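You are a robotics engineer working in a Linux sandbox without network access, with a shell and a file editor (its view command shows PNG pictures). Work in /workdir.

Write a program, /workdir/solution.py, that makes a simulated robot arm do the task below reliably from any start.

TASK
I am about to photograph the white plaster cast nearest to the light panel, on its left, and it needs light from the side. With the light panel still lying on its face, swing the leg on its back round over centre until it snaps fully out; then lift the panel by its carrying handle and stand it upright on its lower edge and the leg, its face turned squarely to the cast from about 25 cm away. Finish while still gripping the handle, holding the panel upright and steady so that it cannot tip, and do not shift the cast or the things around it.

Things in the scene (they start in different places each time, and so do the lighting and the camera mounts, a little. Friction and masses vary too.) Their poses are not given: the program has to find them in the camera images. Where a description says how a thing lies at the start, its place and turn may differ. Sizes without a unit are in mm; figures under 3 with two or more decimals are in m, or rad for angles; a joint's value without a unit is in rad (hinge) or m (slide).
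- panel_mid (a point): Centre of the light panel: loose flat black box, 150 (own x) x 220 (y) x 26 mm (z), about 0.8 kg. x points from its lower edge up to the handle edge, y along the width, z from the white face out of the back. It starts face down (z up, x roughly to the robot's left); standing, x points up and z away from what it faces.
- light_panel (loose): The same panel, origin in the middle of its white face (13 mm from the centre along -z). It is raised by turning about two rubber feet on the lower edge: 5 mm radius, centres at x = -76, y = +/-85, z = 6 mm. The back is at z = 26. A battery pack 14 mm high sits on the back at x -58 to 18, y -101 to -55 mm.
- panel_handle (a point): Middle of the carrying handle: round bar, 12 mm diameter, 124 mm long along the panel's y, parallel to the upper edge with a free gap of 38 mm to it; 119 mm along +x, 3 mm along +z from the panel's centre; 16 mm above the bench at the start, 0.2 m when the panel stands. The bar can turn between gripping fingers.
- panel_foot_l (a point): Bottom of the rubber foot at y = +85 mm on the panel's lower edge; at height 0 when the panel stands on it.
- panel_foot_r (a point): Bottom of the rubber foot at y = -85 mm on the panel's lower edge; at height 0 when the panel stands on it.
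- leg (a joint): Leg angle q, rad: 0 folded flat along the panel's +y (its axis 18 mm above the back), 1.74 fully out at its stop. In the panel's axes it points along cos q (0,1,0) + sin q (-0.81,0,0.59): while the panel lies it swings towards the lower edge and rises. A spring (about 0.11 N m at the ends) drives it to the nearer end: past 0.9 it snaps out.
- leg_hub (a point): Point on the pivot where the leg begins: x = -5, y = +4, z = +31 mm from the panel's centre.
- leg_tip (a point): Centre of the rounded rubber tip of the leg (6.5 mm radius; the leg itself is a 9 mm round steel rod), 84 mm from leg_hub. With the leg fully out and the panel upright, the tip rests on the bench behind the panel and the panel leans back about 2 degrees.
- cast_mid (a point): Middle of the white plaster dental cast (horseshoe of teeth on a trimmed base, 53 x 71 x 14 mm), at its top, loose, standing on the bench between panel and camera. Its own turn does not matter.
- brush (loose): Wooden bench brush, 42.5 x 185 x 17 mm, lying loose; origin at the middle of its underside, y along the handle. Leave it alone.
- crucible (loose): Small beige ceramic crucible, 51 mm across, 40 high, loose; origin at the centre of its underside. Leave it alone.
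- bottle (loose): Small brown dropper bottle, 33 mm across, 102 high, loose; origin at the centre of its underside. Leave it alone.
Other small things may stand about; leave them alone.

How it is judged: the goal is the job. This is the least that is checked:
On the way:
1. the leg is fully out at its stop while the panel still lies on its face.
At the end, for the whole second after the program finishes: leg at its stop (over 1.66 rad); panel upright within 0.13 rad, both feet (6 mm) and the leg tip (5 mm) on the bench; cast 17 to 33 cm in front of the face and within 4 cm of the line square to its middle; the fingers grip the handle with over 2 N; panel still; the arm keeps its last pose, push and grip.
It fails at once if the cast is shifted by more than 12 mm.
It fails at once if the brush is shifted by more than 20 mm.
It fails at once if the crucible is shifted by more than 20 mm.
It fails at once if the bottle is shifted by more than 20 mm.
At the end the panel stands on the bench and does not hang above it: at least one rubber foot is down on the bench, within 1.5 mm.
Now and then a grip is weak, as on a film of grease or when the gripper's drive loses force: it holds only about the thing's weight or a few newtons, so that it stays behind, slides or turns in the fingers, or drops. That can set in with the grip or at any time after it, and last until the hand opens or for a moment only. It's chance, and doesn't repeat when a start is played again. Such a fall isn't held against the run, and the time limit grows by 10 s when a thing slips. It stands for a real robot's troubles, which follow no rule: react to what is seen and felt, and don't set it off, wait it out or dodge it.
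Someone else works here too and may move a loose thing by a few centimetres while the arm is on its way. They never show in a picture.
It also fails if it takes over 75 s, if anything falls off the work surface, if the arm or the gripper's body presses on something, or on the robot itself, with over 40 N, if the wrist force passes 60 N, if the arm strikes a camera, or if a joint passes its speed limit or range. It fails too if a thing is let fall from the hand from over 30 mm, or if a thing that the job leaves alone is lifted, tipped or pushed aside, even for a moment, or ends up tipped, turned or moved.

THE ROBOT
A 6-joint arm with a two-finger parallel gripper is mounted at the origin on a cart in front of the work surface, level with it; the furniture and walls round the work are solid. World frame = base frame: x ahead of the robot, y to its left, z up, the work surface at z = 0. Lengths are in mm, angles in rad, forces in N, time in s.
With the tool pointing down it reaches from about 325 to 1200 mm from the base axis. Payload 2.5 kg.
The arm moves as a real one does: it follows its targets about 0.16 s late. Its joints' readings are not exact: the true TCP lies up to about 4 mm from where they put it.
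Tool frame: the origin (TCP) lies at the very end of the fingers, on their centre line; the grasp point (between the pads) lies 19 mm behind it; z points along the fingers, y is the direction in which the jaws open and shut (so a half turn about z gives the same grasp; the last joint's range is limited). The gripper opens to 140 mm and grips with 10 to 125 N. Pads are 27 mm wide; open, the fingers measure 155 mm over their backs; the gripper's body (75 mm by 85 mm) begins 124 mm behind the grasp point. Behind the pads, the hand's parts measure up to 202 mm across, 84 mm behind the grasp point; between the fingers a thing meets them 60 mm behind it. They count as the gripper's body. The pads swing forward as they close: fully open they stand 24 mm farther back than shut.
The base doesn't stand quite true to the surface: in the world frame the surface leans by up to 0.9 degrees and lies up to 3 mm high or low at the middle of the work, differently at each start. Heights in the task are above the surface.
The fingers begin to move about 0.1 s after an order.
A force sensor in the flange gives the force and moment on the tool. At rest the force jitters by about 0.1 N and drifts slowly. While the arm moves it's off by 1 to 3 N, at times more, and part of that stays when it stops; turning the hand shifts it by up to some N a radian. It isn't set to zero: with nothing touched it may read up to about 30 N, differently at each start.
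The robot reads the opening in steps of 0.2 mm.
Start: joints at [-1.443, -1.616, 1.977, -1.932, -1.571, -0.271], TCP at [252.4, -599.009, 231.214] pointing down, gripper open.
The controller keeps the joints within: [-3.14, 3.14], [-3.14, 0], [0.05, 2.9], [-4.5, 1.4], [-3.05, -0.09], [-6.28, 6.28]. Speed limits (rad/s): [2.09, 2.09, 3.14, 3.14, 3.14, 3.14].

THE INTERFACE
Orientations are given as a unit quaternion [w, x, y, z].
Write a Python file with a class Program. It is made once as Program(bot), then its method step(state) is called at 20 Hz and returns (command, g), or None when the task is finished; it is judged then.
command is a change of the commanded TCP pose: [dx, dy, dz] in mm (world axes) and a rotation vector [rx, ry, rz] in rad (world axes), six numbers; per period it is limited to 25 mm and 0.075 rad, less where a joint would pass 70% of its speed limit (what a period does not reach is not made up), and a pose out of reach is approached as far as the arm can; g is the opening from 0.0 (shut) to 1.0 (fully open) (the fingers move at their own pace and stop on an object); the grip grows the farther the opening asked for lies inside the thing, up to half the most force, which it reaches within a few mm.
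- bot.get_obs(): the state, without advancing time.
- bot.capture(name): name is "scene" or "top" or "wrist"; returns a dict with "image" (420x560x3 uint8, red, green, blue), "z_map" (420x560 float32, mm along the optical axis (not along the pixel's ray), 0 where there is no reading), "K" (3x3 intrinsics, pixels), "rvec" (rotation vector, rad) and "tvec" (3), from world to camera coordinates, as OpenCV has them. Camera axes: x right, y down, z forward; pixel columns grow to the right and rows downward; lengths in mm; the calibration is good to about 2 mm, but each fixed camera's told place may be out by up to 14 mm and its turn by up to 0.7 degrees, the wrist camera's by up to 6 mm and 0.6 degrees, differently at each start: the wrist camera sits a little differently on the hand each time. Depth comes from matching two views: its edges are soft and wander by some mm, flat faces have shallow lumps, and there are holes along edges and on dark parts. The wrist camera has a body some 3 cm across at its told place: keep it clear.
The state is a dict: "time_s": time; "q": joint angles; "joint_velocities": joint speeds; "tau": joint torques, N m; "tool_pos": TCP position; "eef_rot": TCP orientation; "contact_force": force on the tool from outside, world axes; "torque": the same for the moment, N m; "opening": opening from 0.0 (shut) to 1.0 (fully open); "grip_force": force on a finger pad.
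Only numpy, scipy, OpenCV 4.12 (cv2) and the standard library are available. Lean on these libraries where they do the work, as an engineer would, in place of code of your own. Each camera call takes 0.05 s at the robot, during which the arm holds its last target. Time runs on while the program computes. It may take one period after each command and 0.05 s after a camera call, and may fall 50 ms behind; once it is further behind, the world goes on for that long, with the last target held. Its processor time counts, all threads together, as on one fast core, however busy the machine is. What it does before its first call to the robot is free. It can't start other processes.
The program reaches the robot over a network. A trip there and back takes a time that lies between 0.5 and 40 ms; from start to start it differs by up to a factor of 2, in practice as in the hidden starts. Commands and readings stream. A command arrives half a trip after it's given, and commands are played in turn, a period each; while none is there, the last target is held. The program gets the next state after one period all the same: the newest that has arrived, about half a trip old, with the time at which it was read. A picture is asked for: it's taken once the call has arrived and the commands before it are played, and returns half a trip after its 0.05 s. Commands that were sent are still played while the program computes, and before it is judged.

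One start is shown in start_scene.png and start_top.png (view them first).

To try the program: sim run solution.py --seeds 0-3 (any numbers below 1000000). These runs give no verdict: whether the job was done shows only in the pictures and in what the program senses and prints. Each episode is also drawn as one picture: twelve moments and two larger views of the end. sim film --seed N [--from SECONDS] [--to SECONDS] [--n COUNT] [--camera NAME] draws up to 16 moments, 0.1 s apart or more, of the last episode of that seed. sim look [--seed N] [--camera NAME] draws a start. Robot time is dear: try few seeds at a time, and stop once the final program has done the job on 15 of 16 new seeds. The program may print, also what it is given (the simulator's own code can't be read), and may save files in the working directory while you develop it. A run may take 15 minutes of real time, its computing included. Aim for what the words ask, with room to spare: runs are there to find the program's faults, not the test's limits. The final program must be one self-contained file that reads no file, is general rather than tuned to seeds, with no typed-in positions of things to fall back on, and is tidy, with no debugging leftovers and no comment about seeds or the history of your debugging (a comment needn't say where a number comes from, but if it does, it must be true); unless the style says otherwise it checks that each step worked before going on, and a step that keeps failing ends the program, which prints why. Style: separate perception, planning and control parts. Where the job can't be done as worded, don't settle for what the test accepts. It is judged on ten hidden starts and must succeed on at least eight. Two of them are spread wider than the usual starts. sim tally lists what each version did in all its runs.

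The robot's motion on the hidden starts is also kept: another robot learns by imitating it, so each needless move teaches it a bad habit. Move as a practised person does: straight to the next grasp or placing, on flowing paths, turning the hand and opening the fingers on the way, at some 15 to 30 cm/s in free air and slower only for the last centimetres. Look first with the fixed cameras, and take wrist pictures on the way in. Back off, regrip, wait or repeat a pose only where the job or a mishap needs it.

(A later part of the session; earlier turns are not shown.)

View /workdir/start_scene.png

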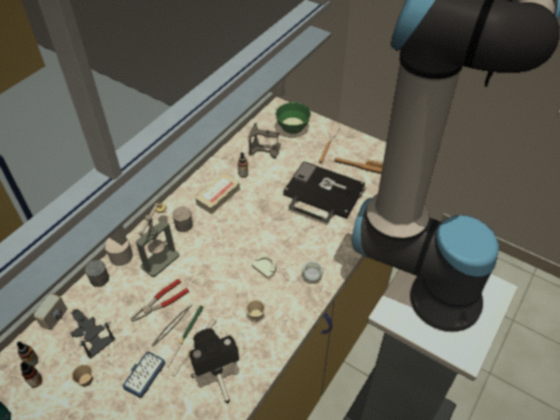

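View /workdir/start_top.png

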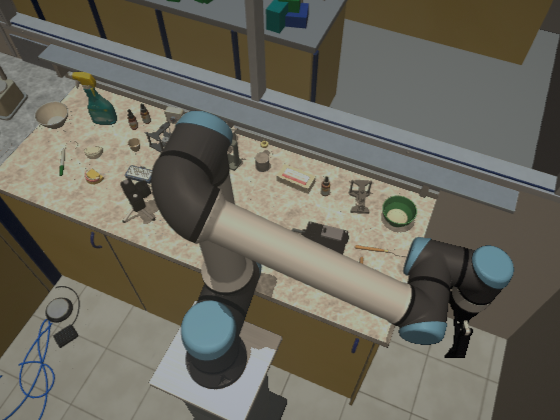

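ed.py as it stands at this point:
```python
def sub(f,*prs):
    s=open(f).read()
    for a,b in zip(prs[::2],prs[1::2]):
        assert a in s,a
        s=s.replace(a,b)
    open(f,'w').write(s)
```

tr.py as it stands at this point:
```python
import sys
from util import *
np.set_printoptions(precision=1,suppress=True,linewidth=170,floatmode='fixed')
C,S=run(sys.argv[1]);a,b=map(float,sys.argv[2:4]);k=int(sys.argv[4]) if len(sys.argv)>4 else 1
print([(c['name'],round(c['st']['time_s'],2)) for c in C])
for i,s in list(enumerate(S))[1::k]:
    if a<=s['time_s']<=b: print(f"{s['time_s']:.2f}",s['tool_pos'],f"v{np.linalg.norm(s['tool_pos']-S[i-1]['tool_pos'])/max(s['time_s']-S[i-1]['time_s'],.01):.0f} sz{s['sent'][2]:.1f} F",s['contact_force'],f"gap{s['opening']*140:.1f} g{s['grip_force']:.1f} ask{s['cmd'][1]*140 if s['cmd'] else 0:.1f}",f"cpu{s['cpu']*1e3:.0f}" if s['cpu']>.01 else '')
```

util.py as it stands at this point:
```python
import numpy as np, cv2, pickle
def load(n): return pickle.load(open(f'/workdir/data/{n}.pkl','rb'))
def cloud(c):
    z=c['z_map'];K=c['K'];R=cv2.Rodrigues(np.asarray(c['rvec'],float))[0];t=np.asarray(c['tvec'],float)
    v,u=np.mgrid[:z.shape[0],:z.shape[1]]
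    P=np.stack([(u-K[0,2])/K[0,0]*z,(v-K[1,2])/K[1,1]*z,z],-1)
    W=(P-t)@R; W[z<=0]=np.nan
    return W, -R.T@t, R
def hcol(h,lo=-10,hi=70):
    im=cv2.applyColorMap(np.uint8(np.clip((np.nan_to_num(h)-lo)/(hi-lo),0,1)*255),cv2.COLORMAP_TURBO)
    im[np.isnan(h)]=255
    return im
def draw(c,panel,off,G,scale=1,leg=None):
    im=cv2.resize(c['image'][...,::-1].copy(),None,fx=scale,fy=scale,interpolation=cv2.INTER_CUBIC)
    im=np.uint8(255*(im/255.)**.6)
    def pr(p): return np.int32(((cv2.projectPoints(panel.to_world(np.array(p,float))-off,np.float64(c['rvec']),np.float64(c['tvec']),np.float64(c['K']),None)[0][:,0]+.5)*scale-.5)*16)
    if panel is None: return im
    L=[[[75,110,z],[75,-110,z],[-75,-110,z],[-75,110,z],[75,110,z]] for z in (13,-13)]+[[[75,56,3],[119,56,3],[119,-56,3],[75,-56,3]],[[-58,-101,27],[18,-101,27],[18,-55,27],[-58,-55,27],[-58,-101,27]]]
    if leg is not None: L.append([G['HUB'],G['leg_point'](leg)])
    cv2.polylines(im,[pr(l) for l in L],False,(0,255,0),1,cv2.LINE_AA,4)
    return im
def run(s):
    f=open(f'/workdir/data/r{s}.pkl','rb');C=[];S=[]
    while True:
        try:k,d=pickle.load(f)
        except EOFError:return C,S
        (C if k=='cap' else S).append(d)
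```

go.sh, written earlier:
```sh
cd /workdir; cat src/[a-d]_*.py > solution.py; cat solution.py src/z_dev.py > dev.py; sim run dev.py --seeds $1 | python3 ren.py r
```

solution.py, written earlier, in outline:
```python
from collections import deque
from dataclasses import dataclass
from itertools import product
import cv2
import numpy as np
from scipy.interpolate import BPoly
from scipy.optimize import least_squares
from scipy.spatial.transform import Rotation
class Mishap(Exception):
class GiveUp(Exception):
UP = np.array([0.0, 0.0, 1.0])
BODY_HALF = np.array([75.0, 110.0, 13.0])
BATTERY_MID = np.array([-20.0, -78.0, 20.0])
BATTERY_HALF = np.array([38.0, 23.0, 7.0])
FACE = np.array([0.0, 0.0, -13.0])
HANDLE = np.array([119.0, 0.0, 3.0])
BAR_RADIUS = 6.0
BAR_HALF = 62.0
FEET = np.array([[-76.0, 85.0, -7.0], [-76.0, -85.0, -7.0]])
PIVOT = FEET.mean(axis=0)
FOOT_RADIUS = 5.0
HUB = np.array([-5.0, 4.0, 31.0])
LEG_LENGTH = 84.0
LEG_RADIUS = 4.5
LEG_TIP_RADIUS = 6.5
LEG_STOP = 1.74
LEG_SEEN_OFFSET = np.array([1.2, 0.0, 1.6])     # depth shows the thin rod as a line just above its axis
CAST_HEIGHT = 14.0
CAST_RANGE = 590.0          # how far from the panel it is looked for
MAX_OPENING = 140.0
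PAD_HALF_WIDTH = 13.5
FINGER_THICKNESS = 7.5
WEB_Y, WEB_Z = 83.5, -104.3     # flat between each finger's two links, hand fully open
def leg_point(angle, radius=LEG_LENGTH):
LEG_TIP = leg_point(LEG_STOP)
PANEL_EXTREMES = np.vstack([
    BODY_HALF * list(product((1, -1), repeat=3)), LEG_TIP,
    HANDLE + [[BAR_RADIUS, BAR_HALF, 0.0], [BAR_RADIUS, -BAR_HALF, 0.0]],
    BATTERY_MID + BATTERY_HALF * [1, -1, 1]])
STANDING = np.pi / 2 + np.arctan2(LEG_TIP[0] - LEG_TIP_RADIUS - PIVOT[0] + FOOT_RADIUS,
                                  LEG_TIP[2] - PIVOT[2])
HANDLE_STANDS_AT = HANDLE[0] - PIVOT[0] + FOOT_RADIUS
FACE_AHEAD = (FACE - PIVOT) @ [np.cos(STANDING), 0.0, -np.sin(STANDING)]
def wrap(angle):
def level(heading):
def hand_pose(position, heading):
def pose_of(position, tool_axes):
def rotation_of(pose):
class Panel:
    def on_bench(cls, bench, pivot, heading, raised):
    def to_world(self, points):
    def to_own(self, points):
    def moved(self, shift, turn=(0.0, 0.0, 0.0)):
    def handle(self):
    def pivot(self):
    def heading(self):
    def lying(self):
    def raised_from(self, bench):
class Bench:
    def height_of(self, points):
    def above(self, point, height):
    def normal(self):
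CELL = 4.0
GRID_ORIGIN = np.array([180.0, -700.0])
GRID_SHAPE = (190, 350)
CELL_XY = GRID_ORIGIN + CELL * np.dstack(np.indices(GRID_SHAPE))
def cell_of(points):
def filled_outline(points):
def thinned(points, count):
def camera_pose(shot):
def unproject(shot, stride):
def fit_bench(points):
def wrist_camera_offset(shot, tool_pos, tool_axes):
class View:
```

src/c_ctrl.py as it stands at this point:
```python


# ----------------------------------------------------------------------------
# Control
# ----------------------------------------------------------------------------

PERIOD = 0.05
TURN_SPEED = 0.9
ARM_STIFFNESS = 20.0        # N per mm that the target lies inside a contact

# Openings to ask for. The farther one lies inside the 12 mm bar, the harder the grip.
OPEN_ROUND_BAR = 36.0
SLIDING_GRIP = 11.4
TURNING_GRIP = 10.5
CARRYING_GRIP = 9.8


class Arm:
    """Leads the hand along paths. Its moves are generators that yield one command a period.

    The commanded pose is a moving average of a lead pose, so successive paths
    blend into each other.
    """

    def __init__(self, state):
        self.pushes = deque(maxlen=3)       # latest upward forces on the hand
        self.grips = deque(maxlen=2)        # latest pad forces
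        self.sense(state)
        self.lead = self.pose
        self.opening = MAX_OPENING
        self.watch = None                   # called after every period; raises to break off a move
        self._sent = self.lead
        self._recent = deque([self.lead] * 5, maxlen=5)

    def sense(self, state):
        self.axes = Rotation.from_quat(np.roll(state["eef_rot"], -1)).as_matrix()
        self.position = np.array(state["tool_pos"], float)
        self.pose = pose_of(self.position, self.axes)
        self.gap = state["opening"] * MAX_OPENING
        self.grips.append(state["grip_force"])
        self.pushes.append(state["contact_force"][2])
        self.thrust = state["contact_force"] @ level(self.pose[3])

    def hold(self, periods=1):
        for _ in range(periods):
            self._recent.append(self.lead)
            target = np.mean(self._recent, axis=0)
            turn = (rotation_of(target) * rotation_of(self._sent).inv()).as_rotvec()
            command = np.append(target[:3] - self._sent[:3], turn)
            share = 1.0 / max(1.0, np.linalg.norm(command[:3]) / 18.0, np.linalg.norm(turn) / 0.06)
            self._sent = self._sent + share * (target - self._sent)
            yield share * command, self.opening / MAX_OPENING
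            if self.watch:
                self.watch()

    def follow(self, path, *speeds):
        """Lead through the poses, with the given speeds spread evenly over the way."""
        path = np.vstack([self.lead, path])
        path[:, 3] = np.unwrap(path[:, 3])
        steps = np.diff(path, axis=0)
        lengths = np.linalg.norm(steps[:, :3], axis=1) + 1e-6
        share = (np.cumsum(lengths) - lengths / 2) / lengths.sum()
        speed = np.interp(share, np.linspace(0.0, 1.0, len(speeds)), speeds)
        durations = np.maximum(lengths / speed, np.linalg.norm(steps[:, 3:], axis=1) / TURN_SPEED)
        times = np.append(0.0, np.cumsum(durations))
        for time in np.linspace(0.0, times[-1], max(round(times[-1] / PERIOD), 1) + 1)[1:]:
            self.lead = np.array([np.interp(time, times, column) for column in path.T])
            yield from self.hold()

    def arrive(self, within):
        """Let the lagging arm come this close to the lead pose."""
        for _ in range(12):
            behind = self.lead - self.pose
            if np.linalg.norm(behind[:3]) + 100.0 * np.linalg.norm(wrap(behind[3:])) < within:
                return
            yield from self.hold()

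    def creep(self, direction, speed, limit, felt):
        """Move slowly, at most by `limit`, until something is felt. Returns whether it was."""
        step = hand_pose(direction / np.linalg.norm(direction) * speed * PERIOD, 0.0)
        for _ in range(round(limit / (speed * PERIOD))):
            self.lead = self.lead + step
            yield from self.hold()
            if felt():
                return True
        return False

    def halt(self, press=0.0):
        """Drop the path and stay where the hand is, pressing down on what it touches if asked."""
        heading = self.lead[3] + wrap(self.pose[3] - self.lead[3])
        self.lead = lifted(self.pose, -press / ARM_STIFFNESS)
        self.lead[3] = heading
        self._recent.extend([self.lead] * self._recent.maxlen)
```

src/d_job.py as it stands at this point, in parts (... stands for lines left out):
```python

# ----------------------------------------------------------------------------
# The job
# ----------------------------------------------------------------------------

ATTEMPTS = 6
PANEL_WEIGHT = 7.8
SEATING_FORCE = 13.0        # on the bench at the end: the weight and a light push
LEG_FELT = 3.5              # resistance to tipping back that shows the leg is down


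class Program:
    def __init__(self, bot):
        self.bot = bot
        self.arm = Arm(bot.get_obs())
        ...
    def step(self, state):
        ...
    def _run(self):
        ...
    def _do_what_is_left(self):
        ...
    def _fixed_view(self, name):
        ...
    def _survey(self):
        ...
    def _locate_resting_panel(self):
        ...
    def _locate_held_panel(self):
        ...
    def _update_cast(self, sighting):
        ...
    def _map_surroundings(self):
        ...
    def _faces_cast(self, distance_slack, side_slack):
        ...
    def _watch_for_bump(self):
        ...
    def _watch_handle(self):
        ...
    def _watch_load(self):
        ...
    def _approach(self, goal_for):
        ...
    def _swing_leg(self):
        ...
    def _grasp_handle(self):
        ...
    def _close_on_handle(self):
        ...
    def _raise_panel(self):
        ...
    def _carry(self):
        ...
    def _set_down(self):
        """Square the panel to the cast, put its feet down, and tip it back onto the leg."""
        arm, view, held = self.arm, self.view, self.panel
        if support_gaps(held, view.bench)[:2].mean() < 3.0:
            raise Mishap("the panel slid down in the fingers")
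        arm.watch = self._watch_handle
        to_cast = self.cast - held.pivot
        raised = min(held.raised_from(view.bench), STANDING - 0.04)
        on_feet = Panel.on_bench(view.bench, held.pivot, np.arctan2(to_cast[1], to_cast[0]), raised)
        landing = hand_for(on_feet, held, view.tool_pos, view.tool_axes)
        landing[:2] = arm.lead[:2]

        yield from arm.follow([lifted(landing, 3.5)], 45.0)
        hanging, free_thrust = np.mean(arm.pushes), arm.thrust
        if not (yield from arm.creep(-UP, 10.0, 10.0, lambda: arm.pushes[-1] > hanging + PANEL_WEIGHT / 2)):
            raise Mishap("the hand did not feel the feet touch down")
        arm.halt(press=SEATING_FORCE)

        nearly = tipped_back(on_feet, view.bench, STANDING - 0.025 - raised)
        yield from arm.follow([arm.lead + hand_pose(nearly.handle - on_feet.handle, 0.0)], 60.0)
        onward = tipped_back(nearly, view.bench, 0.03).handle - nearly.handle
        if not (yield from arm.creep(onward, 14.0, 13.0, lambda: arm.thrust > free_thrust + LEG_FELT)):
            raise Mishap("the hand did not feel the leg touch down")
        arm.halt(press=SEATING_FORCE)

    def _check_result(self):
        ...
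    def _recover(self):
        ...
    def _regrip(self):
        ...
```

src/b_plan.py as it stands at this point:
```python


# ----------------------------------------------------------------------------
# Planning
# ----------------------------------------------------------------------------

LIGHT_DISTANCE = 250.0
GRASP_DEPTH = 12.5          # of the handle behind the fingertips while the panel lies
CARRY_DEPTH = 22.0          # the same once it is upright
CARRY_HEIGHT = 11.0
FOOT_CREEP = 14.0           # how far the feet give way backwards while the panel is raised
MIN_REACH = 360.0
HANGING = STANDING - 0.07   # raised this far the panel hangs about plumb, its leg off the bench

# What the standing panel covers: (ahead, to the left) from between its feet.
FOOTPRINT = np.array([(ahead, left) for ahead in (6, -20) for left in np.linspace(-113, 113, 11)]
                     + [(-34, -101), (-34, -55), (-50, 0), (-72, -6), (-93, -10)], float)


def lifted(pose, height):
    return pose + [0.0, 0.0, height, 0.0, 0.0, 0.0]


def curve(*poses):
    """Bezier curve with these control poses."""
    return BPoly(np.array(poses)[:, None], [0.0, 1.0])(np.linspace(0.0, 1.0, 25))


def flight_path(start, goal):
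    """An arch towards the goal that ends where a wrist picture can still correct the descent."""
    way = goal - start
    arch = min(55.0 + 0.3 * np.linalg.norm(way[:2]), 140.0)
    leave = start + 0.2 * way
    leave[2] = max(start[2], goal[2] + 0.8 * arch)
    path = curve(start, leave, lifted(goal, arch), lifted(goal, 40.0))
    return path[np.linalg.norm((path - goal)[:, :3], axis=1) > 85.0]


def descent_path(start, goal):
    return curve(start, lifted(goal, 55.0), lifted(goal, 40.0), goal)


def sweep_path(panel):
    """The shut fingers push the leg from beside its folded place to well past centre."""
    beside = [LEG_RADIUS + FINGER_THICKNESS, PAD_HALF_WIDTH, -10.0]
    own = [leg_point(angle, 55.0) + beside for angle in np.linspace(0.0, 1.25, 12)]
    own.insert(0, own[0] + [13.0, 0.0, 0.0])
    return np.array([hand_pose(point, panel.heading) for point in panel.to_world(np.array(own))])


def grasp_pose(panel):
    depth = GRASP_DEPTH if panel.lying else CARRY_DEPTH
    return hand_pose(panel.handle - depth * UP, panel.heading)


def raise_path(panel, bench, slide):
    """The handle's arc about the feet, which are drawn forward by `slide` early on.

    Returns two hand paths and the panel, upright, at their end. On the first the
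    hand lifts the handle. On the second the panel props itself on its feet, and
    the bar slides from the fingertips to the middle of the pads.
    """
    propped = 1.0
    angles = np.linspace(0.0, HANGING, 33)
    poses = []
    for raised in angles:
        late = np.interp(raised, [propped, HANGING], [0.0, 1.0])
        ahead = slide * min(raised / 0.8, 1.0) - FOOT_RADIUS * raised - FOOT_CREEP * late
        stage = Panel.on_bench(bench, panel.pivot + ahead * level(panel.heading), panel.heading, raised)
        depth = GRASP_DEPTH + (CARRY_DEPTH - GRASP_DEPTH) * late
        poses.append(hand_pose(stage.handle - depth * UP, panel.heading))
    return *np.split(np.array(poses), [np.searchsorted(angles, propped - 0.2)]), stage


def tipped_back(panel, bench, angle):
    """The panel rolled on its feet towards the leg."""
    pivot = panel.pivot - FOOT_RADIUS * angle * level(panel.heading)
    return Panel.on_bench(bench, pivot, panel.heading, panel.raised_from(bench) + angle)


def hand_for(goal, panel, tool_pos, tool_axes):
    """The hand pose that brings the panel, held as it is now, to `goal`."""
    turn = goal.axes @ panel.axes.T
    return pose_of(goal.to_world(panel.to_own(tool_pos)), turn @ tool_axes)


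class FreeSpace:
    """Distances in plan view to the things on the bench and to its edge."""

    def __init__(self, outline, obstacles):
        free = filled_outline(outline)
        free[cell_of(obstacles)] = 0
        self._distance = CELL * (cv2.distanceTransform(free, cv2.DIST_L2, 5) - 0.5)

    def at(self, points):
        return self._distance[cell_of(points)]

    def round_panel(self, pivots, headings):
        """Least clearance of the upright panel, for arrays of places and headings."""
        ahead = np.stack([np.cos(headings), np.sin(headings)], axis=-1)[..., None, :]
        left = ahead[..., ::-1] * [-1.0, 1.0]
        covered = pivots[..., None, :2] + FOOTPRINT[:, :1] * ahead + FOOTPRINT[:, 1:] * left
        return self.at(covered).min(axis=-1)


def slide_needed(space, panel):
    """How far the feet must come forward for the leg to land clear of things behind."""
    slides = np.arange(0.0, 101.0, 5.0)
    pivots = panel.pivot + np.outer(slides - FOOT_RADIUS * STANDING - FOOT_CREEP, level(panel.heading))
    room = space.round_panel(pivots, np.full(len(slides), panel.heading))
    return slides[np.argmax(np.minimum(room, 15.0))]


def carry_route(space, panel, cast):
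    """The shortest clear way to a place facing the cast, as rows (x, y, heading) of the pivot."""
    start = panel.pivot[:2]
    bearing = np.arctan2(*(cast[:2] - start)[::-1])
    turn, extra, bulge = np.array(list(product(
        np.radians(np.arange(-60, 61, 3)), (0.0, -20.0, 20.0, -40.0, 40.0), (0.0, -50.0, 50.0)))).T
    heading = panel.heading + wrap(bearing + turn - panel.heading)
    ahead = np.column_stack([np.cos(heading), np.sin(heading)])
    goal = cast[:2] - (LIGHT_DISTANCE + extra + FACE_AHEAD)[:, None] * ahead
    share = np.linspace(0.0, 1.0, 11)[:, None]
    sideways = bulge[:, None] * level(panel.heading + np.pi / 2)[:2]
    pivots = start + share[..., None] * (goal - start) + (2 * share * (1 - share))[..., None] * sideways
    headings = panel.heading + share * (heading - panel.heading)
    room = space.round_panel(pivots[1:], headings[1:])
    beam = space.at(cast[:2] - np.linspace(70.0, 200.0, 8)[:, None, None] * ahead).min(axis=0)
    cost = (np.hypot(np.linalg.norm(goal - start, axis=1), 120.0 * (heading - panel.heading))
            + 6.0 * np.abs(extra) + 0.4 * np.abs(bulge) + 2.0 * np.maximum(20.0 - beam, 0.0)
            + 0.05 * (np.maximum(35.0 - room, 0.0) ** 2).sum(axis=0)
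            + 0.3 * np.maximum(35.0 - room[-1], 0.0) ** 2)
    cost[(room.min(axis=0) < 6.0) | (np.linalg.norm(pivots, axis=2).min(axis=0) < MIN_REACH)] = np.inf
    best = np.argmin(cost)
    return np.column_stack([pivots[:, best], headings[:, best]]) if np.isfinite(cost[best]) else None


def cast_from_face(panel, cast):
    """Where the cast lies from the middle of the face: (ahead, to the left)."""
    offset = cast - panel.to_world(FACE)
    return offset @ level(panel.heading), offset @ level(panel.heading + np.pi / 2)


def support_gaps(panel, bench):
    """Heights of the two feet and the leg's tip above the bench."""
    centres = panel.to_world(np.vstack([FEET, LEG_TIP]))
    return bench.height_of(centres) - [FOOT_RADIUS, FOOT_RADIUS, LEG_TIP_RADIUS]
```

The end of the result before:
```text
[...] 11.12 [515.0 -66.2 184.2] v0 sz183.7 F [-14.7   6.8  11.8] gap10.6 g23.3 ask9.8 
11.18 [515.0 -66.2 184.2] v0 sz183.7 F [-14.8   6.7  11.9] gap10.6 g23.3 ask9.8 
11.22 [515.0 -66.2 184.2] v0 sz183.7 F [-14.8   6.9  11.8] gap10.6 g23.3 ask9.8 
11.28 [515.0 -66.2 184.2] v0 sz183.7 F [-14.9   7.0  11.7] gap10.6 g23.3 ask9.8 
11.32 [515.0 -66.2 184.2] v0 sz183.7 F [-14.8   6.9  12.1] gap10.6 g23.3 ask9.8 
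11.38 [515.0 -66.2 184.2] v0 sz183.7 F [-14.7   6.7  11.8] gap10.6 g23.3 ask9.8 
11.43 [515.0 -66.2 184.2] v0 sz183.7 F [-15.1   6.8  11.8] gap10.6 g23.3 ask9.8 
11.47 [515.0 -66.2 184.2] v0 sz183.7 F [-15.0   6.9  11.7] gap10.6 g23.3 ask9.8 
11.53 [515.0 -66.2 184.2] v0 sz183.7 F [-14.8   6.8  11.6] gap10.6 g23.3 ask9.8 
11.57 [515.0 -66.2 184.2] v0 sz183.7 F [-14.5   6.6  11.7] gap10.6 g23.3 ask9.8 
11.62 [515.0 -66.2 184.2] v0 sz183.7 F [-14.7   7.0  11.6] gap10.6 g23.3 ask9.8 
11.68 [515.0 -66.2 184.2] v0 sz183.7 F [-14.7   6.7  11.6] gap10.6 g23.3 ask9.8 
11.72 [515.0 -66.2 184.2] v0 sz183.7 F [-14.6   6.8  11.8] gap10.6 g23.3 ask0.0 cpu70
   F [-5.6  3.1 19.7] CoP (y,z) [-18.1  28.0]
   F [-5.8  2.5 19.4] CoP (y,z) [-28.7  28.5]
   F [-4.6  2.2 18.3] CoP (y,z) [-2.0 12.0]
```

```bash
cd /workdir; python3 - <<'E'
from ed import sub
sub('src/c_ctrl.py','ARM_STIFFNESS = 20.0','ARM_STIFFNESS = 30.0')
sub('src/d_job.py','SEATING_FORCE = 13.0','SEATING_FORCE = 16.0','LEG_FELT = 3.5','LEG_FELT = 3.0',
'hanging, free_thrust = np.mean(arm.pushes), arm.thrust','hanging = np.mean(arm.pushes)',
'''        yield from arm.follow([arm.lead + hand_pose(nearly.handle - on_feet.handle, 0.0)], 60.0)
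''','''        most_of_way = nearly.handle - on_feet.handle
        yield from arm.follow([shifted(arm.lead, most_of_way)], np.linalg.norm(most_of_way) / (3 * PERIOD))
        free_thrust = arm.thrust
''')
sub('src/c_ctrl.py','''        step = hand_pose(direction / np.linalg.norm(direction) * speed * PERIOD, 0.0)
''','''        step = direction / np.linalg.norm(direction) * speed * PERIOD
''','self.lead = self.lead + step','self.lead = shifted(self.lead, step)')
sub('src/b_plan.py','''def lifted(pose, height):
    return pose + [0.0, 0.0, height, 0.0, 0.0, 0.0]
''','''def shifted(pose, shift):
    return pose + np.pad(shift, (0, 3))


def lifted(pose, height):
    return shifted(pose, height * UP)
''')
E
bash go.sh 8-14 | grep -v drawn;  bash go.sh 19-20 
```

```text
seed 8: ran (14.7 s, 0.12 s of it while the program computed)
  peaks (forces smoothed over 0.04 s; joint_speed as a share of its limit): {'wrist_N': 30.77, 'joint_speed': 0.36}; upsets: ['light_panel was moved 16 mm at 2.2 s']
  printed:
    2.23 rest [495.5 -81.1  14.9] 99.5 leg 0.06 hand [-70. 100. 139.]
    Mishap: the fingers bumped into something.
    4.03 rest [505.3 -76.5  15.6] 105.1 leg 0.06 hand [23. 80. 60.]
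    5.68 rest [507.9 -78.7  15.9] 109.1 leg 1.75 hand [21. 24. 66.]
       route [ 540. -171.  109.] [534. -63.  73.] room [16. 23. 42. 40. 37. 36.] cast [610. 179.   0.]
    10.59 held [  2.3   0.5 -19.8] gaps [ 8.6  7.2 12.2] leg 1.75 cast [240.  -4.] tilt [-0.1 -0.2] push -6.7 grip 21.5
    12.29 held [  2.9   0.4 -19.9] gaps [ 0.1 -0.4 -0.7] leg 1.74 cast [241.   3.] tilt [-0.2 -0.7] push 7.1 grip 22.7
    Done: the cast is 241 mm from the face and 3 mm off its middle.
    13.40 held [  2.6   0.3 -20. ] gaps [ 0.1 -0.5 -0.2] leg 1.75 cast [241.   1.] tilt [-0.3 -0.7] push 9.0 grip 22.9
seed 9: ran (15.04 s, 0.06 s of it while the program computed)
  peaks (forces smoothed over 0.04 s; joint_speed as a share of its limit): {'wrist_N': 15.05, 'joint_speed': 0.24}; upsets: ['light_panel was moved 22 mm at 2.3 s']
  printed:
    2.32 rest [558.7 -92.9  15.8] 99.3 leg 0.06 hand [-43. 126. 127.]
    4.22 rest [ 541.3 -105.3   15.7] 101.5 leg 1.76 hand [26.  3. 66.]
       slide 30.0
       route [ 555. -172.  101.] [564. -76.  95.] room [16. 26. 42. 62. 57. 44.] cast [540. 177.   0.]
    Mishap: the hand no longer feels the panel's weight.
    8.63 held [ -4.9   0.7 -10. ] gaps [ 0.4 -0.3 18.1] leg 1.76 cast [295. -39.] tilt [0.  0.1] push -0.5 grip 19.3
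       route [ 557. -166.  100.] [ 567. -101.   96.] room [18. 26. 36. 46. 62. 58.] cast [541. 151.   0.]
    10.93 held [  1.2   0.3 -21.4] gaps [9.9 9.3 9.1] leg 1.75 cast [266.  -4.] tilt [0.1 0.1] push -9.1 grip 21.9
    12.63 held [  1.6   0.3 -21.5] gaps [ 0.2 -0.5 -0.6] leg 1.75 cast [270.   2.] tilt [-2.4 -0.3] push 9.6 grip 23.5
    Done: the cast is 270 mm from the face and 2 mm off its middle.
    13.74 held [  1.1   0.2 -21.5] gaps [ 0.1 -0.5 -0.6] leg 1.75 cast [255.   6.] tilt [-2.4 -0.3] push 10.2 grip 23.6
seed 10: ran (15.25 s, 0.07 s of it while the program computed)
  peaks (forces smoothed over 0.04 s; joint_speed as a share of its limit): {'wrist_N': 13.54, 'joint_speed': 0.24}
  printed:
    2.17 rest [ 520.5 -138.5   17.1] 78.1 leg 0.06 hand [-59.  91. 129.]
    4.03 rest [ 519.6 -137.9   16.8] 77.8 leg 1.76 hand [18. 22. 68.]
       slide 35.0
       route [ 506. -199.   78.] [479. -70.  93.] room [19. 48. 49. 49. 50. 51.] cast [464. 184.   0.]
    Mishap: the hand no longer feels the panel's weight.
    8.49 held [  3.    0.3 -12.7] gaps [ 0.8  4.3 19. ] leg 1.79 cast [349.  85.] tilt [ 0.  -0.1] push -2.0 grip 19.8
       route [ 504. -191.   83.] [477. -70.  93.] room [31. 48. 49. 49. 50. 48.] cast [464. 184.   0.]
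    11.14 held [  3.1   0.  -21.7] gaps [10.8  9.5  9.8] leg 1.75 cast [251.  20.] tilt [0.1 0. ] push -7.6 grip 22.0
    12.85 held [  3.   -0.  -21.8] gaps [-0.1 -0.6 -0.5] leg 1.75 cast [243.   7.] tilt [-2.2 -0.8] push 9.2 grip 23.6
    Done: the cast is 243 mm from the face and 7 mm off its middle.
    13.95 held [  3.6  -0.1 -21.8] gaps [-0.1 -0.6 -0.3] leg 1.75 cast [243.   8.] tilt [-2.2 -0.8] push 9.9 grip 23.6
seed 11: ran (13.64 s, 0.07 s of it while the program computed)
  peaks (forces smoothed over 0.04 s; joint_speed as a share of its limit): {'wrist_N': 13.34, 'joint_speed': 0.24}
  printed:
    2.23 rest [ 546.6 -124.    12.1] 73.9 leg 0.07 hand [-78.  88. 131.]
    4.18 rest [ 545.9 -122.7   13.4] 73.8 leg 1.76 hand [15. 22. 65.]
       slide 20.0
       route [ 524. -197.   74.] [467.  -9. 100.] room [23. 53. 67. 63. 64. 64.] cast [423. 241.   0.]
    9.59 held [  1.    0.6 -19.7] gaps [ 8.7  6.4 11.8] leg 1.77 cast [245.   4.] tilt [-0.2  0.4] push -8.1 grip 21.5
    11.24 held [  1.3   0.5 -20. ] gaps [ 0.6 -0.1 -0.3] leg 1.74 cast [247.   2.] tilt [ 0.  -0.3] push 7.9 grip 23.0
    Done: the cast is 247 mm from the face and 2 mm off its middle.
    12.34 held [  1.3   0.5 -20. ] gaps [ 0.5 -0.1 -0.2] leg 1.75 cast [246.   1.] tilt [-0.  -0.3] push 8.9 grip 23.1
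seed 12: ran (12.88 s, 0.07 s of it while the program computed)
  peaks (forces smoothed over 0.04 s; joint_speed as a share of its limit): {'wrist_N': 15.71, 'joint_speed': 0.25}
  printed:
    2.38 rest [553.2 -75.4  17.6] 78.6 leg 0.07 hand [-76.  88. 134.]
    4.33 rest [553.1 -74.8  17.4] 79.3 leg 1.74 hand [16. 22. 67.]
       slide 60.0
       route [ 546. -112.   79.] [557. -66.  77.] room [24. 32. 40. 52. 56. 54.] cast [615. 182.   0.]
    8.73 held [  0.9  -0.  -20.5] gaps [ 9.6  7.7 13.8] leg 1.76 cast [244.   3.] tilt [0.1 0.1] push -7.3 grip 21.8
    10.48 held [  1.3  -0.1 -20.8] gaps [ 0.5 -0.2 -0.5] leg 1.75 cast [246.   2.] tilt [-0.  -0.6] push 7.8 grip 23.1
    Done: the cast is 246 mm from the face and 2 mm off its middle.
    11.58 held [  1.7  -0.1 -20.8] gaps [ 0.5 -0.3 -0.2] leg 1.75 cast [246.   3.] tilt [-0.  -0.6] push 9.7 grip 23.3
seed 13: ran (14.65 s, 0.12 s of it while the program computed)
  peaks (forces smoothed over 0.04 s; joint_speed as a share of its limit): {'wrist_N': 15.41, 'joint_speed': 0.26}; upsets: ['light_panel was moved 32 mm at 2.0 s']
  printed:
    2.48 rest [546.5 -67.4  15.8] 81.5 leg 0.06 hand [-48.  88. 132.]
    4.33 rest [546.5 -65.5  15.9] 82.0 leg 1.75 hand [17. 22. 67.]
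       slide 60.0
       route [ 541. -103.   82.] [536. -70.  99.] room [18. 26. 31. 40. 48. 57.] cast [494. 180.   0.]
    Mishap: the hand no longer feels the panel's weight.
    8.59 held [  4.5   0.5 -12.4] gaps [ 0.3 -0.4  7. ] leg 1.74 cast [257.  73.] tilt [-0.  0.] push 1.6 grip 20.0
       route [ 544. -100.   85.] [540. -77. 101.] room [23. 28. 32. 41. 46. 51.] cast [493. 173.   0.]
    10.49 held [  0.5   0.4 -21.6] gaps [10.2  9.1  9.3] leg 1.75 cast [252.   5.] tilt [0.  0.1] push -8.2 grip 22.0
    12.20 held [  0.7   0.2 -21.8] gaps [ 0.2 -0.3 -0.6] leg 1.75 cast [247.   3.] tilt [-2.2 -0.6] push 9.2 grip 23.6
    Done: the cast is 247 mm from the face and 3 mm off its middle.
    13.35 held [  0.6   0.2 -21.8] gaps [ 0.2 -0.4 -0.6] leg 1.75 cast [246.   2.] tilt [-2.3 -0.6] push 10.0 grip 23.6
seed 14: ran (12.62 s, 0.05 s of it while the program computed)
  peaks (forces smoothed over 0.04 s; joint_speed as a share of its limit): {'wrist_N': 12.67, 'joint_speed': 0.28}
  printed:
    2.21 rest [495.9 -94.7  16.5] 102.0 leg 0.06 hand [-40. 108. 125.]
    4.02 rest [497.4 -96.1  16.2] 103.8 leg 1.76 hand [19. 23. 67.]
       slide 35.0
       route [ 512. -157.  104.] [ 513. -104.   90.] room [21. 30. 39. 51. 60. 72.] cast [514. 150.   0.]
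    8.47 held [  1.   -0.  -20.4] gaps [ 9.1  7.3 12.4] leg 1.76 cast [244. -13.] tilt [0.2 0. ] push -8.2 grip 21.6
    10.22 held [  1.3   0.1 -20.9] gaps [-0.2 -0.8 -0.8] leg 1.75 cast [245.   2.] tilt [ 0.3 -0.6] push 8.1 grip 23.1
    Done: the cast is 245 mm from the face and 2 mm off its middle.
    11.32 held [  1.5   0.1 -20.8] gaps [-0.3 -0.8 -0.9] leg 1.75 cast [245.   2.] tilt [ 0.2 -0.6] push 8.9 grip 23.2
7 run
seed 19: ran (14.18 s, 0.07 s of it while the program computed)
  peaks (forces smoothed over 0.04 s; joint_speed as a share of its limit): {'wrist_N': 14.77, 'joint_speed': 0.25}
  printed:
    2.42 rest [552.2 -77.7  16. ] 74.6 leg 0.06 hand [-65.  93. 128.]
    4.38 rest [551.7 -75.7  15.7] 75.1 leg 1.75 hand [25. 19. 69.]
       route [ 527. -170.   75.] [502.  90. 107.] room [43. 66. 86. 82. 68. 35.] cast [428. 332.   0.]
    10.18 held [  1.8   0.3 -20.4] gaps [ 8.8  6.8 11.7] leg 1.76 cast [252.  -3.] tilt [-0.5 -0.2] push -8.7 grip 21.5
    11.78 held [  2.5   0.2 -20.9] gaps [ 0.3 -0.3 -0.4] leg 1.75 cast [247.   4.] tilt [-0.3 -0.8] push 2.0 grip 22.8
    Done: the cast is 247 mm from the face and 4 mm off its middle.
    12.88 held [  2.5   0.1 -21. ] gaps [ 0.4 -0.3 -0.3] leg 1.75 cast [247.   4.] tilt [-0.3 -0.8] push 3.8 grip 22.9
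seed 20: ran (13.15 s, 0.07 s of it while the program computed)
  peaks (forces smoothed over 0.04 s; joint_speed as a share of its limit): {'wrist_N': 14.3, 'joint_speed': 0.25}; upsets: ['light_panel was moved 26 mm at 2.0 s']
  printed:
    2.38 rest [530.7 -40.9  15.9] 90.8 leg 0.07 hand [-94.  87. 138.]
    4.48 rest [531.3 -40.6  16.2] 91.1 leg 1.74 hand [18. 23. 67.]
       route [ 533. -138.   91.] [538. -96.  83.] room [32. 40. 49. 57. 66. 64.] cast [569. 156.   0.]
    8.94 held [  1.7   0.1 -21.1] gaps [ 9.9  8.2 11.5] leg 1.74 cast [239.  -5.] tilt [0.1 0. ] push -8.5 grip 21.9
    10.74 held [  1.3   0.2 -21.2] gaps [ 0.4 -0.1 -0.3] leg 1.75 cast [242.   0.] tilt [-0.5 -0.5] push 7.5 grip 23.4
    Done: the cast is 242 mm from the face and 0 mm off its middle.
    11.85 held [  1.2   0.1 -21.3] gaps [ 0.4 -0.1 -0.1] leg 1.75 cast [241.  -0.] tilt [-0.5 -0.5] push 8.4 grip 23.5
seed 19 drawn, picture: /workdir/pics/film_42_19.png
seed 20 drawn, picture: /workdir/pics/film_42_20.png
2 run
```

```bash
cd /workdir; python3 tr.py 10 6.6 9.9 1 | cut -c1-100; python3 tr.py 9 6.4 8.6 3 | cut -c1-100; python3 tr.py 13 6.4 8.6 3 | cut -c1-100; sim film --seed 9 --from 2.1 --to 2.8 --n 8 --camera wrist
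```

```text
[('wrist', 0.05), ('scene', 0.11), ('wrist', 2.17), ('wrist', 4.03), ('scene', 5.23), ('wrist', 8.49
6.63 [533.2 -82.8 160.0] v184 sz174.6 F [ 1.5 15.9 13.5] gap11.4 g6.8 ask11.4 
6.68 [531.8 -90.8 164.5] v185 sz176.6 F [ 3.5 14.1 14.6] gap11.4 g6.9 ask11.4 
6.73 [530.2 -98.9 168.4] v184 sz178.3 F [ 3.1 13.3 14.7] gap11.4 g7.0 ask11.4 
6.78 [ 528.6 -107.2  171.5] v181 sz179.6 F [ 3.2 12.5 15.5] gap11.4 g7.1 ask11.4 
6.83 [ 526.9 -115.5  174.2] v177 sz180.7 F [ 3.4 12.1 15.5] gap11.4 g7.3 ask11.4 
6.88 [ 525.1 -123.7  176.4] v173 sz181.5 F [ 3.6 11.6 15.6] gap11.4 g7.4 ask11.4 
6.93 [ 523.4 -131.7  178.3] v168 sz182.1 F [ 3.3 10.1 16.0] gap11.4 g7.6 ask11.4 
6.98 [ 521.7 -139.5  179.8] v162 sz182.4 F [ 3.4 10.4 15.5] gap11.4 g7.7 ask11.4 
7.03 [ 520.1 -147.0  181.0] v156 sz182.6 F [ 3.4  9.4 16.2] gap11.4 g7.8 ask11.4 
7.08 [ 518.6 -154.2  181.9] v149 sz182.6 F [ 2.5  8.8 16.1] gap11.5 g7.9 ask11.4 
7.13 [ 517.1 -161.2  182.5] v143 sz182.5 F [ 3.0  8.5 16.1] gap11.5 g8.0 ask11.4 
7.18 [ 515.6 -167.8  183.0] v136 sz182.3 F [ 3.0  8.1 15.8] gap11.5 g8.1 ask11.4 
7.23 [ 514.3 -174.2  183.3] v130 sz182.1 F [ 2.9  6.6 16.4] gap11.5 g8.2 ask11.4 
7.28 [ 512.9 -180.2  183.4] v124 sz181.9 F [ 2.4  6.0 16.7] gap11.5 g8.3 ask11.4 
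7.33 [ 511.7 -185.8  183.4] v114 sz181.7 F [ 2.5  6.4 17.1] gap11.5 g8.3 ask11.4 
7.38 [ 510.7 -190.7  183.3] v100 sz181.7 F [ 2.3  6.2 17.2] gap11.5 g8.4 ask11.4 
7.43 [ 509.8 -194.8  183.2] v83 sz181.7 F [ 1.9  5.2 17.3] gap11.5 g8.5 ask11.4 
7.48 [ 509.1 -197.9  183.1] v64 sz181.7 F [ 2.4  5.4 17.4] gap11.5 g8.5 ask9.8 
7.53 [ 508.6 -200.0  183.0] v44 sz181.7 F [ 1.9  5.2 18.1] gap11.5 g8.5 ask9.8 
7.58 [ 508.3 -201.3  182.9] v27 sz182.2 F [ 2.0  5.3 17.1] gap11.5 g8.5 ask9.8 cpu25
7.63 [ 508.2 -202.1  183.0] v17 sz183.3 F [ 1.9  5.4 17.9] gap10.6 g22.8 ask9.8 
7.68 [ 508.0 -202.6  183.0] v9 sz185.0 F [ 3.4  5.2 15.1] gap10.6 g22.7 ask9.8 
7.73 [ 507.9 -202.6  183.1] v5 sz187.2 F [5.7 5.2 8.3] gap10.6 g22.3 ask9.8 
7.78 [ 507.6 -202.5  183.4] v8 sz189.4 F [5.2 5.3 2.2] gap10.6 g22.0 ask9.8 
7.83 [ 507.1 -202.2  184.0] v16 sz191.0 F [ 2.7  5.6 -4.4] gap10.6 g21.7 ask9.8 
7.88 [ 506.7 -201.7  185.1] v25 sz192.2 F [-0.4  5.4 -0.8] gap10.6 g21.3 ask9.8 
7.93 [ 506.5 -201.0  186.7] v37 sz192.8 F [ 2.8  4.7 -0.8] gap10.6 g20.8 ask9.8 
7.98 [ 506.3 -199.4  188.5] v46 sz192.8 F [ 3.2  3.8 -0.5] gap10.6 g20.4 ask9.8 
8.03 [ 505.8 -196.8  189.9] v60 sz192.9 F [ 3.8  3.8 -0.1] gap10.6 g20.0 ask9.8 
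8.08 [ 505.1 -193.0  191.0] v81 sz193.0 F [4.5 4.0 0.4] gap10.6 g19.9 ask9.8 
8.13 [ 504.1 -188.0  191.8] v104 sz193.1 F [4.6 4.5 2.0] gap10.6 g19.9 ask9.8 
8.18 [ 503.0 -182.0  192.3] v122 sz193.1 F [5.4 4.5 4.4] gap10.6 g20.0 ask9.8 
8.23 [ 501.8 -175.2  192.8] v138 sz192.9 F [5.5 4.6 5.1] gap10.6 g20.1 ask9.8 
8.28 [ 500.4 -168.1  193.1] v145 sz192.8 F [5.1 8.3 5.4] gap10.6 g20.1 ask9.8 
8.33 [ 499.7 -165.0  193.2] v64 sz192.8 F [5.0 8.7 4.8] gap10.6 g20.5 ask9.8 
8.38 [ 500.0 -166.6  193.1] v33 sz192.8 F [5.2 6.2 2.9] gap10.6 g19.9 ask9.8 
8.43 [ 500.6 -169.4  193.0] v57 sz192.8 F [5.0 4.9 2.7] gap10.6 g19.8 ask17.0 cpu43
8.54 [ 501.4 -173.3  192.8] v37 sz192.5 F [4.6 5.0 2.0] gap10.6 g19.6 ask17.0 
8.59 [ 501.6 -174.1  192.8] v17 sz192.0 F [4.8 5.4 2.8] gap10.6 g19.5 ask17.0 
8.64 [ 501.6 -174.7  192.7] v13 sz191.3 F [2.0 6.3 5.7] gap16.5 g0.0 ask17.0 
8.69 [ 501.7 -175.5  192.6] v16 sz190.3 F [2.1 6.6 5.4] gap17.0 g0.0 ask17.0 
8.74 [ 501.8 -176.6  192.3] v24 sz189.0 F [2.1 6.5 4.9] gap17.0 g0.0 ask17.0 
8.79 [ 501.9 -178.2  191.7] v34 sz187.8 F [1.4 4.7 4.9] gap17.0 g0.6 ask17.0 
8.84 [ 502.0 -180.5  191.0] v47 sz186.5 F [1.2 5.3 5.1] gap17.0 g0.3 ask17.0 
8.89 [ 502.1 -183.2  190.0] v58 sz185.2 F [1.5 6.1 5.1] gap17.0 g0.2 ask17.0 
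8.94 [ 502.2 -186.2  189.0] v65 sz184.0 F [1.8 5.9 5.1] gap17.0 g0.2 ask17.0 
8.99 [ 502.4 -189.5  187.8] v70 sz183.0 F [2.0 6.2 5.3] gap17.0 g0.2 ask17.0 
9.04 [ 502.5 -192.9  186.6] v72 sz182.2 F [2.5 5.7 5.2] gap17.0 g0.2 ask17.0 
9.09 [ 502.6 -196.3  185.4] v71 sz181.7 F [2.2 5.1 5.2] gap17.0 g0.3 ask17.0 
9.14 [ 502.7 -199.3  184.4] v64 sz181.5 F [2.4 5.8 5.5] gap17.0 g0.3 ask17.0 
9.19 [ 502.8 -201.9  183.5] v55 sz181.5 F [2.2 5.4 5.0] gap17.0 g0.3 ask17.0 
9.24 [ 502.9 -204.0  182.7] v43 sz181.5 F [2.4 5.4 4.9] gap17.0 g0.0 ask17.0 
9.29 [ 502.9 -205.3  182.2] v29 sz181.5 F [2.5 5.6 4.2] gap17.0 g0.0 ask36.0 
9.34 [ 502.9 -206.2  181.8] v19 sz181.5 F [2.6 5.8 4.3] gap17.0 g0.0 ask36.0 
9.39 [ 503.0 -206.7  181.7] v11 sz181.5 F [2.6 5.6 4.6] gap17.0 g0.0 ask36.0 
9.44 [ 503.0 -207.0  181.6] v6 sz181.5 F [2.5 5.8 4.9] gap27.0 g0.0 ask36.0 
9.49 [ 503.0 -207.2  181.5] v4 sz181.5 F [2.6 5.7 4.8] gap35.6 g0.0 ask9.8 
9.54 [ 503.0 -207.3  181.5] v2 sz181.5 F [2.4 6.2 4.7] gap36.0 g0.0 ask9.8 
9.59 [ 503.0 -207.3  181.5] v1 sz181.5 F [2.6 6.1 4.7] gap36.0 g0.0 ask9.8 
9.64 [ 503.0 -207.4  181.5] v1 sz181.5 F [2.5 6.3 4.5] gap26.1 g0.0 ask9.8 
9.69 [ 503.0 -207.4  181.5] v0 sz181.5 F [2.2 8.2 5.9] gap13.7 g2.1 ask9.8 
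9.74 [ 503.0 -207.4  181.5] v1 sz181.5 F [2.4 6.1 5.4] gap10.6 g22.4 ask9.8 
9.79 [ 503.0 -207.4  181.5] v1 sz182.0 F [2.6 6.4 5.4] gap10.6 g22.8 ask9.8 cpu17
9.84 [ 503.0 -207.4  181.5] v0 sz183.1 F [2.5 6.5 5.2] gap10.6 g22.8 ask9.8 
9.89 [ 503.0 -207.4  181.6] v2 sz184.8 F [3.1 6.2 2.6] gap10.6 g22.6 ask9.8 
[('wrist', 0.05), ('scene', 0.11), ('wrist', 2.32), ('wrist', 4.22), ('scene', 5.38), ('wrist', 8.63
6.53 [524.1 -18.4 126.0] v196 sz154.8 F [-3.5  1.1 -9.4] gap11.4 g5.8 ask11.4 
6.67 [528.0 -37.5 146.9] v189 sz167.6 F [-5.0  4.1 -6.6] gap11.4 g5.9 ask11.4 
6.83 [533.1 -59.8 162.6] v186 sz175.3 F [-7.2 12.5  8.5] gap11.4 g7.1 ask11.4 
6.97 [538.4 -84.4 172.7] v178 sz179.8 F [-6.4  9.8  8.6] gap11.4 g7.4 ask11.4 
7.12 [ 543.3 -108.4  178.7] v163 sz181.8 F [-5.3  6.9  8.2] gap11.4 g7.8 ask11.4 
7.28 [ 547.7 -130.2  181.9] v144 sz182.2 F [-4.7  5.2  9.1] gap11.5 g8.1 ask11.4 
7.42 [ 551.6 -149.3  183.1] v124 sz181.8 F [-5.0  4.0  9.6] gap11.5 g8.3 ask11.4 
7.58 [ 554.5 -164.0  183.2] v83 sz181.6 F [-4.7  2.2 11.4] gap11.5 g8.5 ask11.4 
7.72 [ 555.8 -170.6  183.0] v27 sz182.1 F [-3.6  2.1 10.6] gap11.5 g8.5 ask9.8 cpu14
7.88 [ 556.0 -171.9  183.2] v3 sz187.1 F [-1.2  2.8  1.8] gap10.6 g22.1 ask9.8 
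8.03 [ 555.0 -171.2  185.2] v26 sz192.0 F [-4.6  1.7 -9.4] gap10.6 g21.1 ask9.8 
8.18 [ 555.4 -166.2  189.7] v60 sz192.3 F [-6.2  0.5 -7.9] gap10.6 g19.9 ask9.8 
8.32 [ 556.9 -150.8  191.6] v125 sz192.1 F [-8.0  0.3 -5.0] gap10.6 g19.7 ask9.8 
8.47 [ 558.4 -133.4  191.7] v64 sz191.8 F [-6.8  5.1 -6.0] gap10.6 g19.8 ask9.8 
[('wrist', 0.05), ('scene', 0.11), ('wrist', 2.48), ('wrist', 4.33), ('scene', 5.53), ('wrist', 8.59
6.53 [563.6  56.5  99.1] v191 sz136.0 F [ 1.0  5.7 -2.4] gap10.9 g12.5 ask11.4 
6.68 [562.3  47.1 125.7] v188 sz155.5 F [-0.6  6.0 -2.5] gap11.4 g5.9 ask11.4 
6.83 [560.0  30.3 147.3] v183 sz168.0 F [ 0.4  6.3 -2.0] gap11.4 g5.8 ask11.4 
6.98 [557.3   8.4 162.9] v180 sz175.5 F [-1.9 17.0 13.7] gap11.4 g7.0 ask11.4 
7.13 [554.5 -16.2 173.2] v177 sz179.8 F [ 0.6 14.9 15.1] gap11.4 g7.3 ask11.4 
7.28 [551.2 -40.4 178.9] v161 sz181.7 F [ 0.8 12.7 15.6] gap11.4 g7.7 ask11.4 
7.43 [548.2 -62.2 181.9] v142 sz182.0 F [ 0.1 10.5 16.5] gap11.5 g8.1 ask11.4 
7.58 [545.5 -81.4 182.9] v123 sz181.4 F [ 0.5  8.5 16.7] gap11.5 g8.3 ask11.4 
7.73 [543.4 -96.1 182.9] v83 sz181.3 F [ 0.9  7.6 17.2] gap11.5 g8.5 ask11.4 
7.88 [ 542.5 -102.7  182.7] v27 sz181.8 F [ 0.2  7.3 17.5] gap11.5 g8.5 ask9.8 cpu21
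8.03 [ 542.1 -104.1  182.9] v5 sz186.8 F [4.0 7.1 7.9] gap10.6 g22.2 ask9.8 
8.18 [ 541.0 -103.6  185.1] v27 sz191.7 F [0.2 7.4 0.4] gap10.6 g21.2 ask9.8 
8.33 [540.4 -99.9 189.7] v48 sz190.6 F [0.6 6.6 0.8] gap10.6 g23.2 ask9.8 
8.48 [540.0 -96.4 190.9] v12 sz189.7 F [-0.3  7.5  4.8] gap10.6 g20.2 ask9.8 
picture: /workdir/pics/part_1_9.png
```

View /workdir/pics/part_1_9.png

```bash
cd /workdir; cat > t9.py <<'E'
import sys
from solution import *
import solution as M
from util import *
class B:
    def capture(s,n): return s.c
ims=[]
for sd,t in ((2,2.1),(3,1.8),(8,2.2),(9,2.3),(13,2.0),(20,2.0)):
    C,S=run(sd);a=Arm(C[0]['st']);P=find_lying_panel(View(C[1],a.position,a.axes),np.pi/2,1)
    s=min(S,key=lambda s:abs(s['time_s']-t));print(sd,np.linalg.norm(s['tool_pos']-P.centre).round())
for sd in (6,8,9,12,13,19):
    C,S=run(sd);b=B();b.c=C[0];a=Arm(C[0]['st']);W=WristCamera(b,a.position,a.axes);v0=View(C[1],a.position,a.axes);P=find_lying_panel(v0,np.pi/2,1);obs=[]
    for c in C[2:]:
        if c['name']=='scene':break
        b.c=c;v=W.look();P=find_lying_panel(v,P.heading,.3,P.centre);obs.append(find_obstacles(v,P))
    a=Arm(c['st']);sc=View(c,a.position,a.axes);sh=shift_between(sc,v);print(sd,sh)
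    o=find_obstacles(sc,P.moved(-sh))+sh[:2]
    im=np.dstack([filled_outline(find_bench_outline(v0)+sh[:2])*90+110]*3);im[v.seen]+=40
    im[filled_outline(P.to_world(PANEL_EXTREMES))>0]=0;im[cell_of(o)]=(255,120,0);im[cell_of(np.vstack(obs))]=(0,0,255)
    ims.append(cv2.resize(im[:,40:],None,fx=2,fy=2,interpolation=0))
cv2.imwrite('pics/a.png',np.vstack([np.hstack(ims[:3]),np.hstack(ims[3:])]))
E
python3 t9.py
```

View /workdir/pics/a.png

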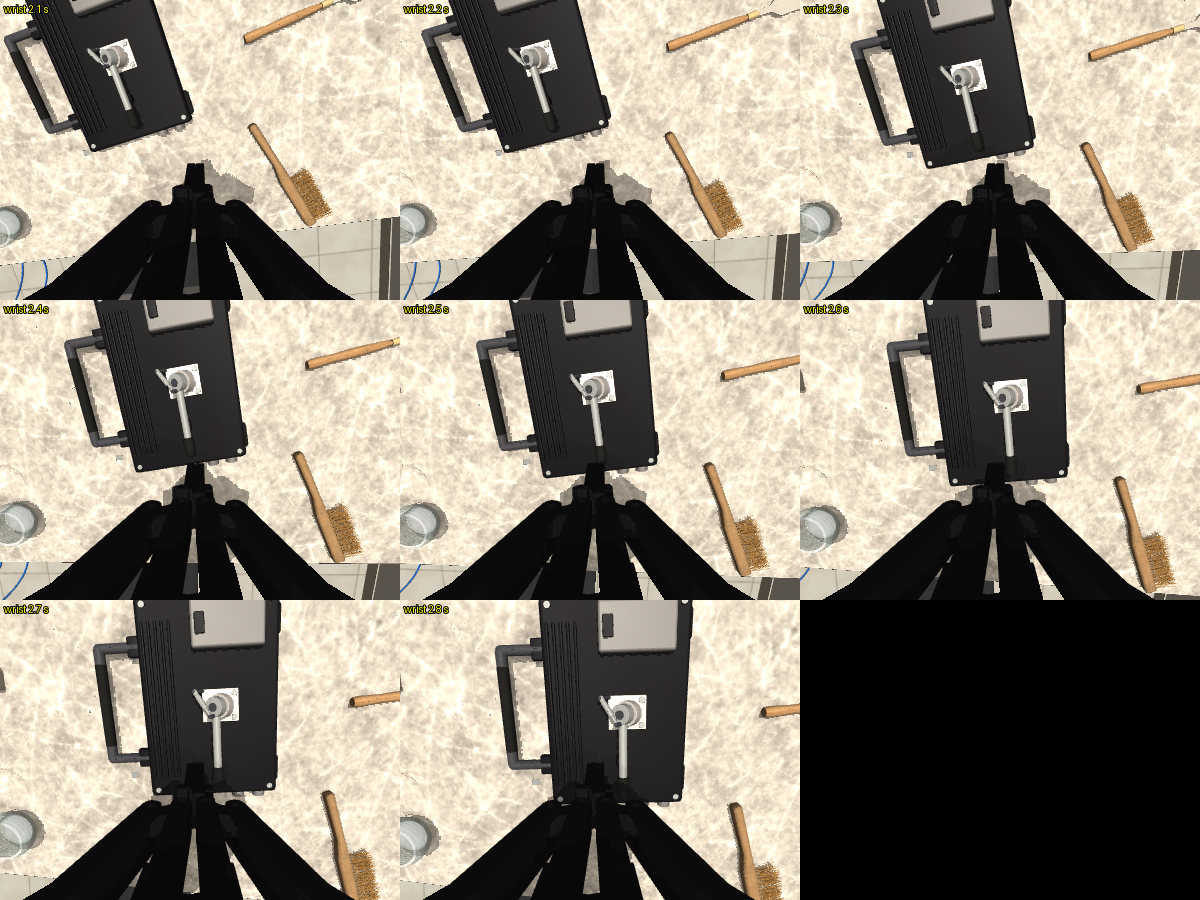

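```text
2 199.0
3 286.0
8 184.0
9 187.0
13 268.0
20 249.0
6 [-16.  -8.   0.]
8 [-16.  12.   0.]
9 [ 4. -8.  0.]
12 [ 4. 16.  0.]
13 [8. 8. 0.]
19 [12. -4.  0.]
```

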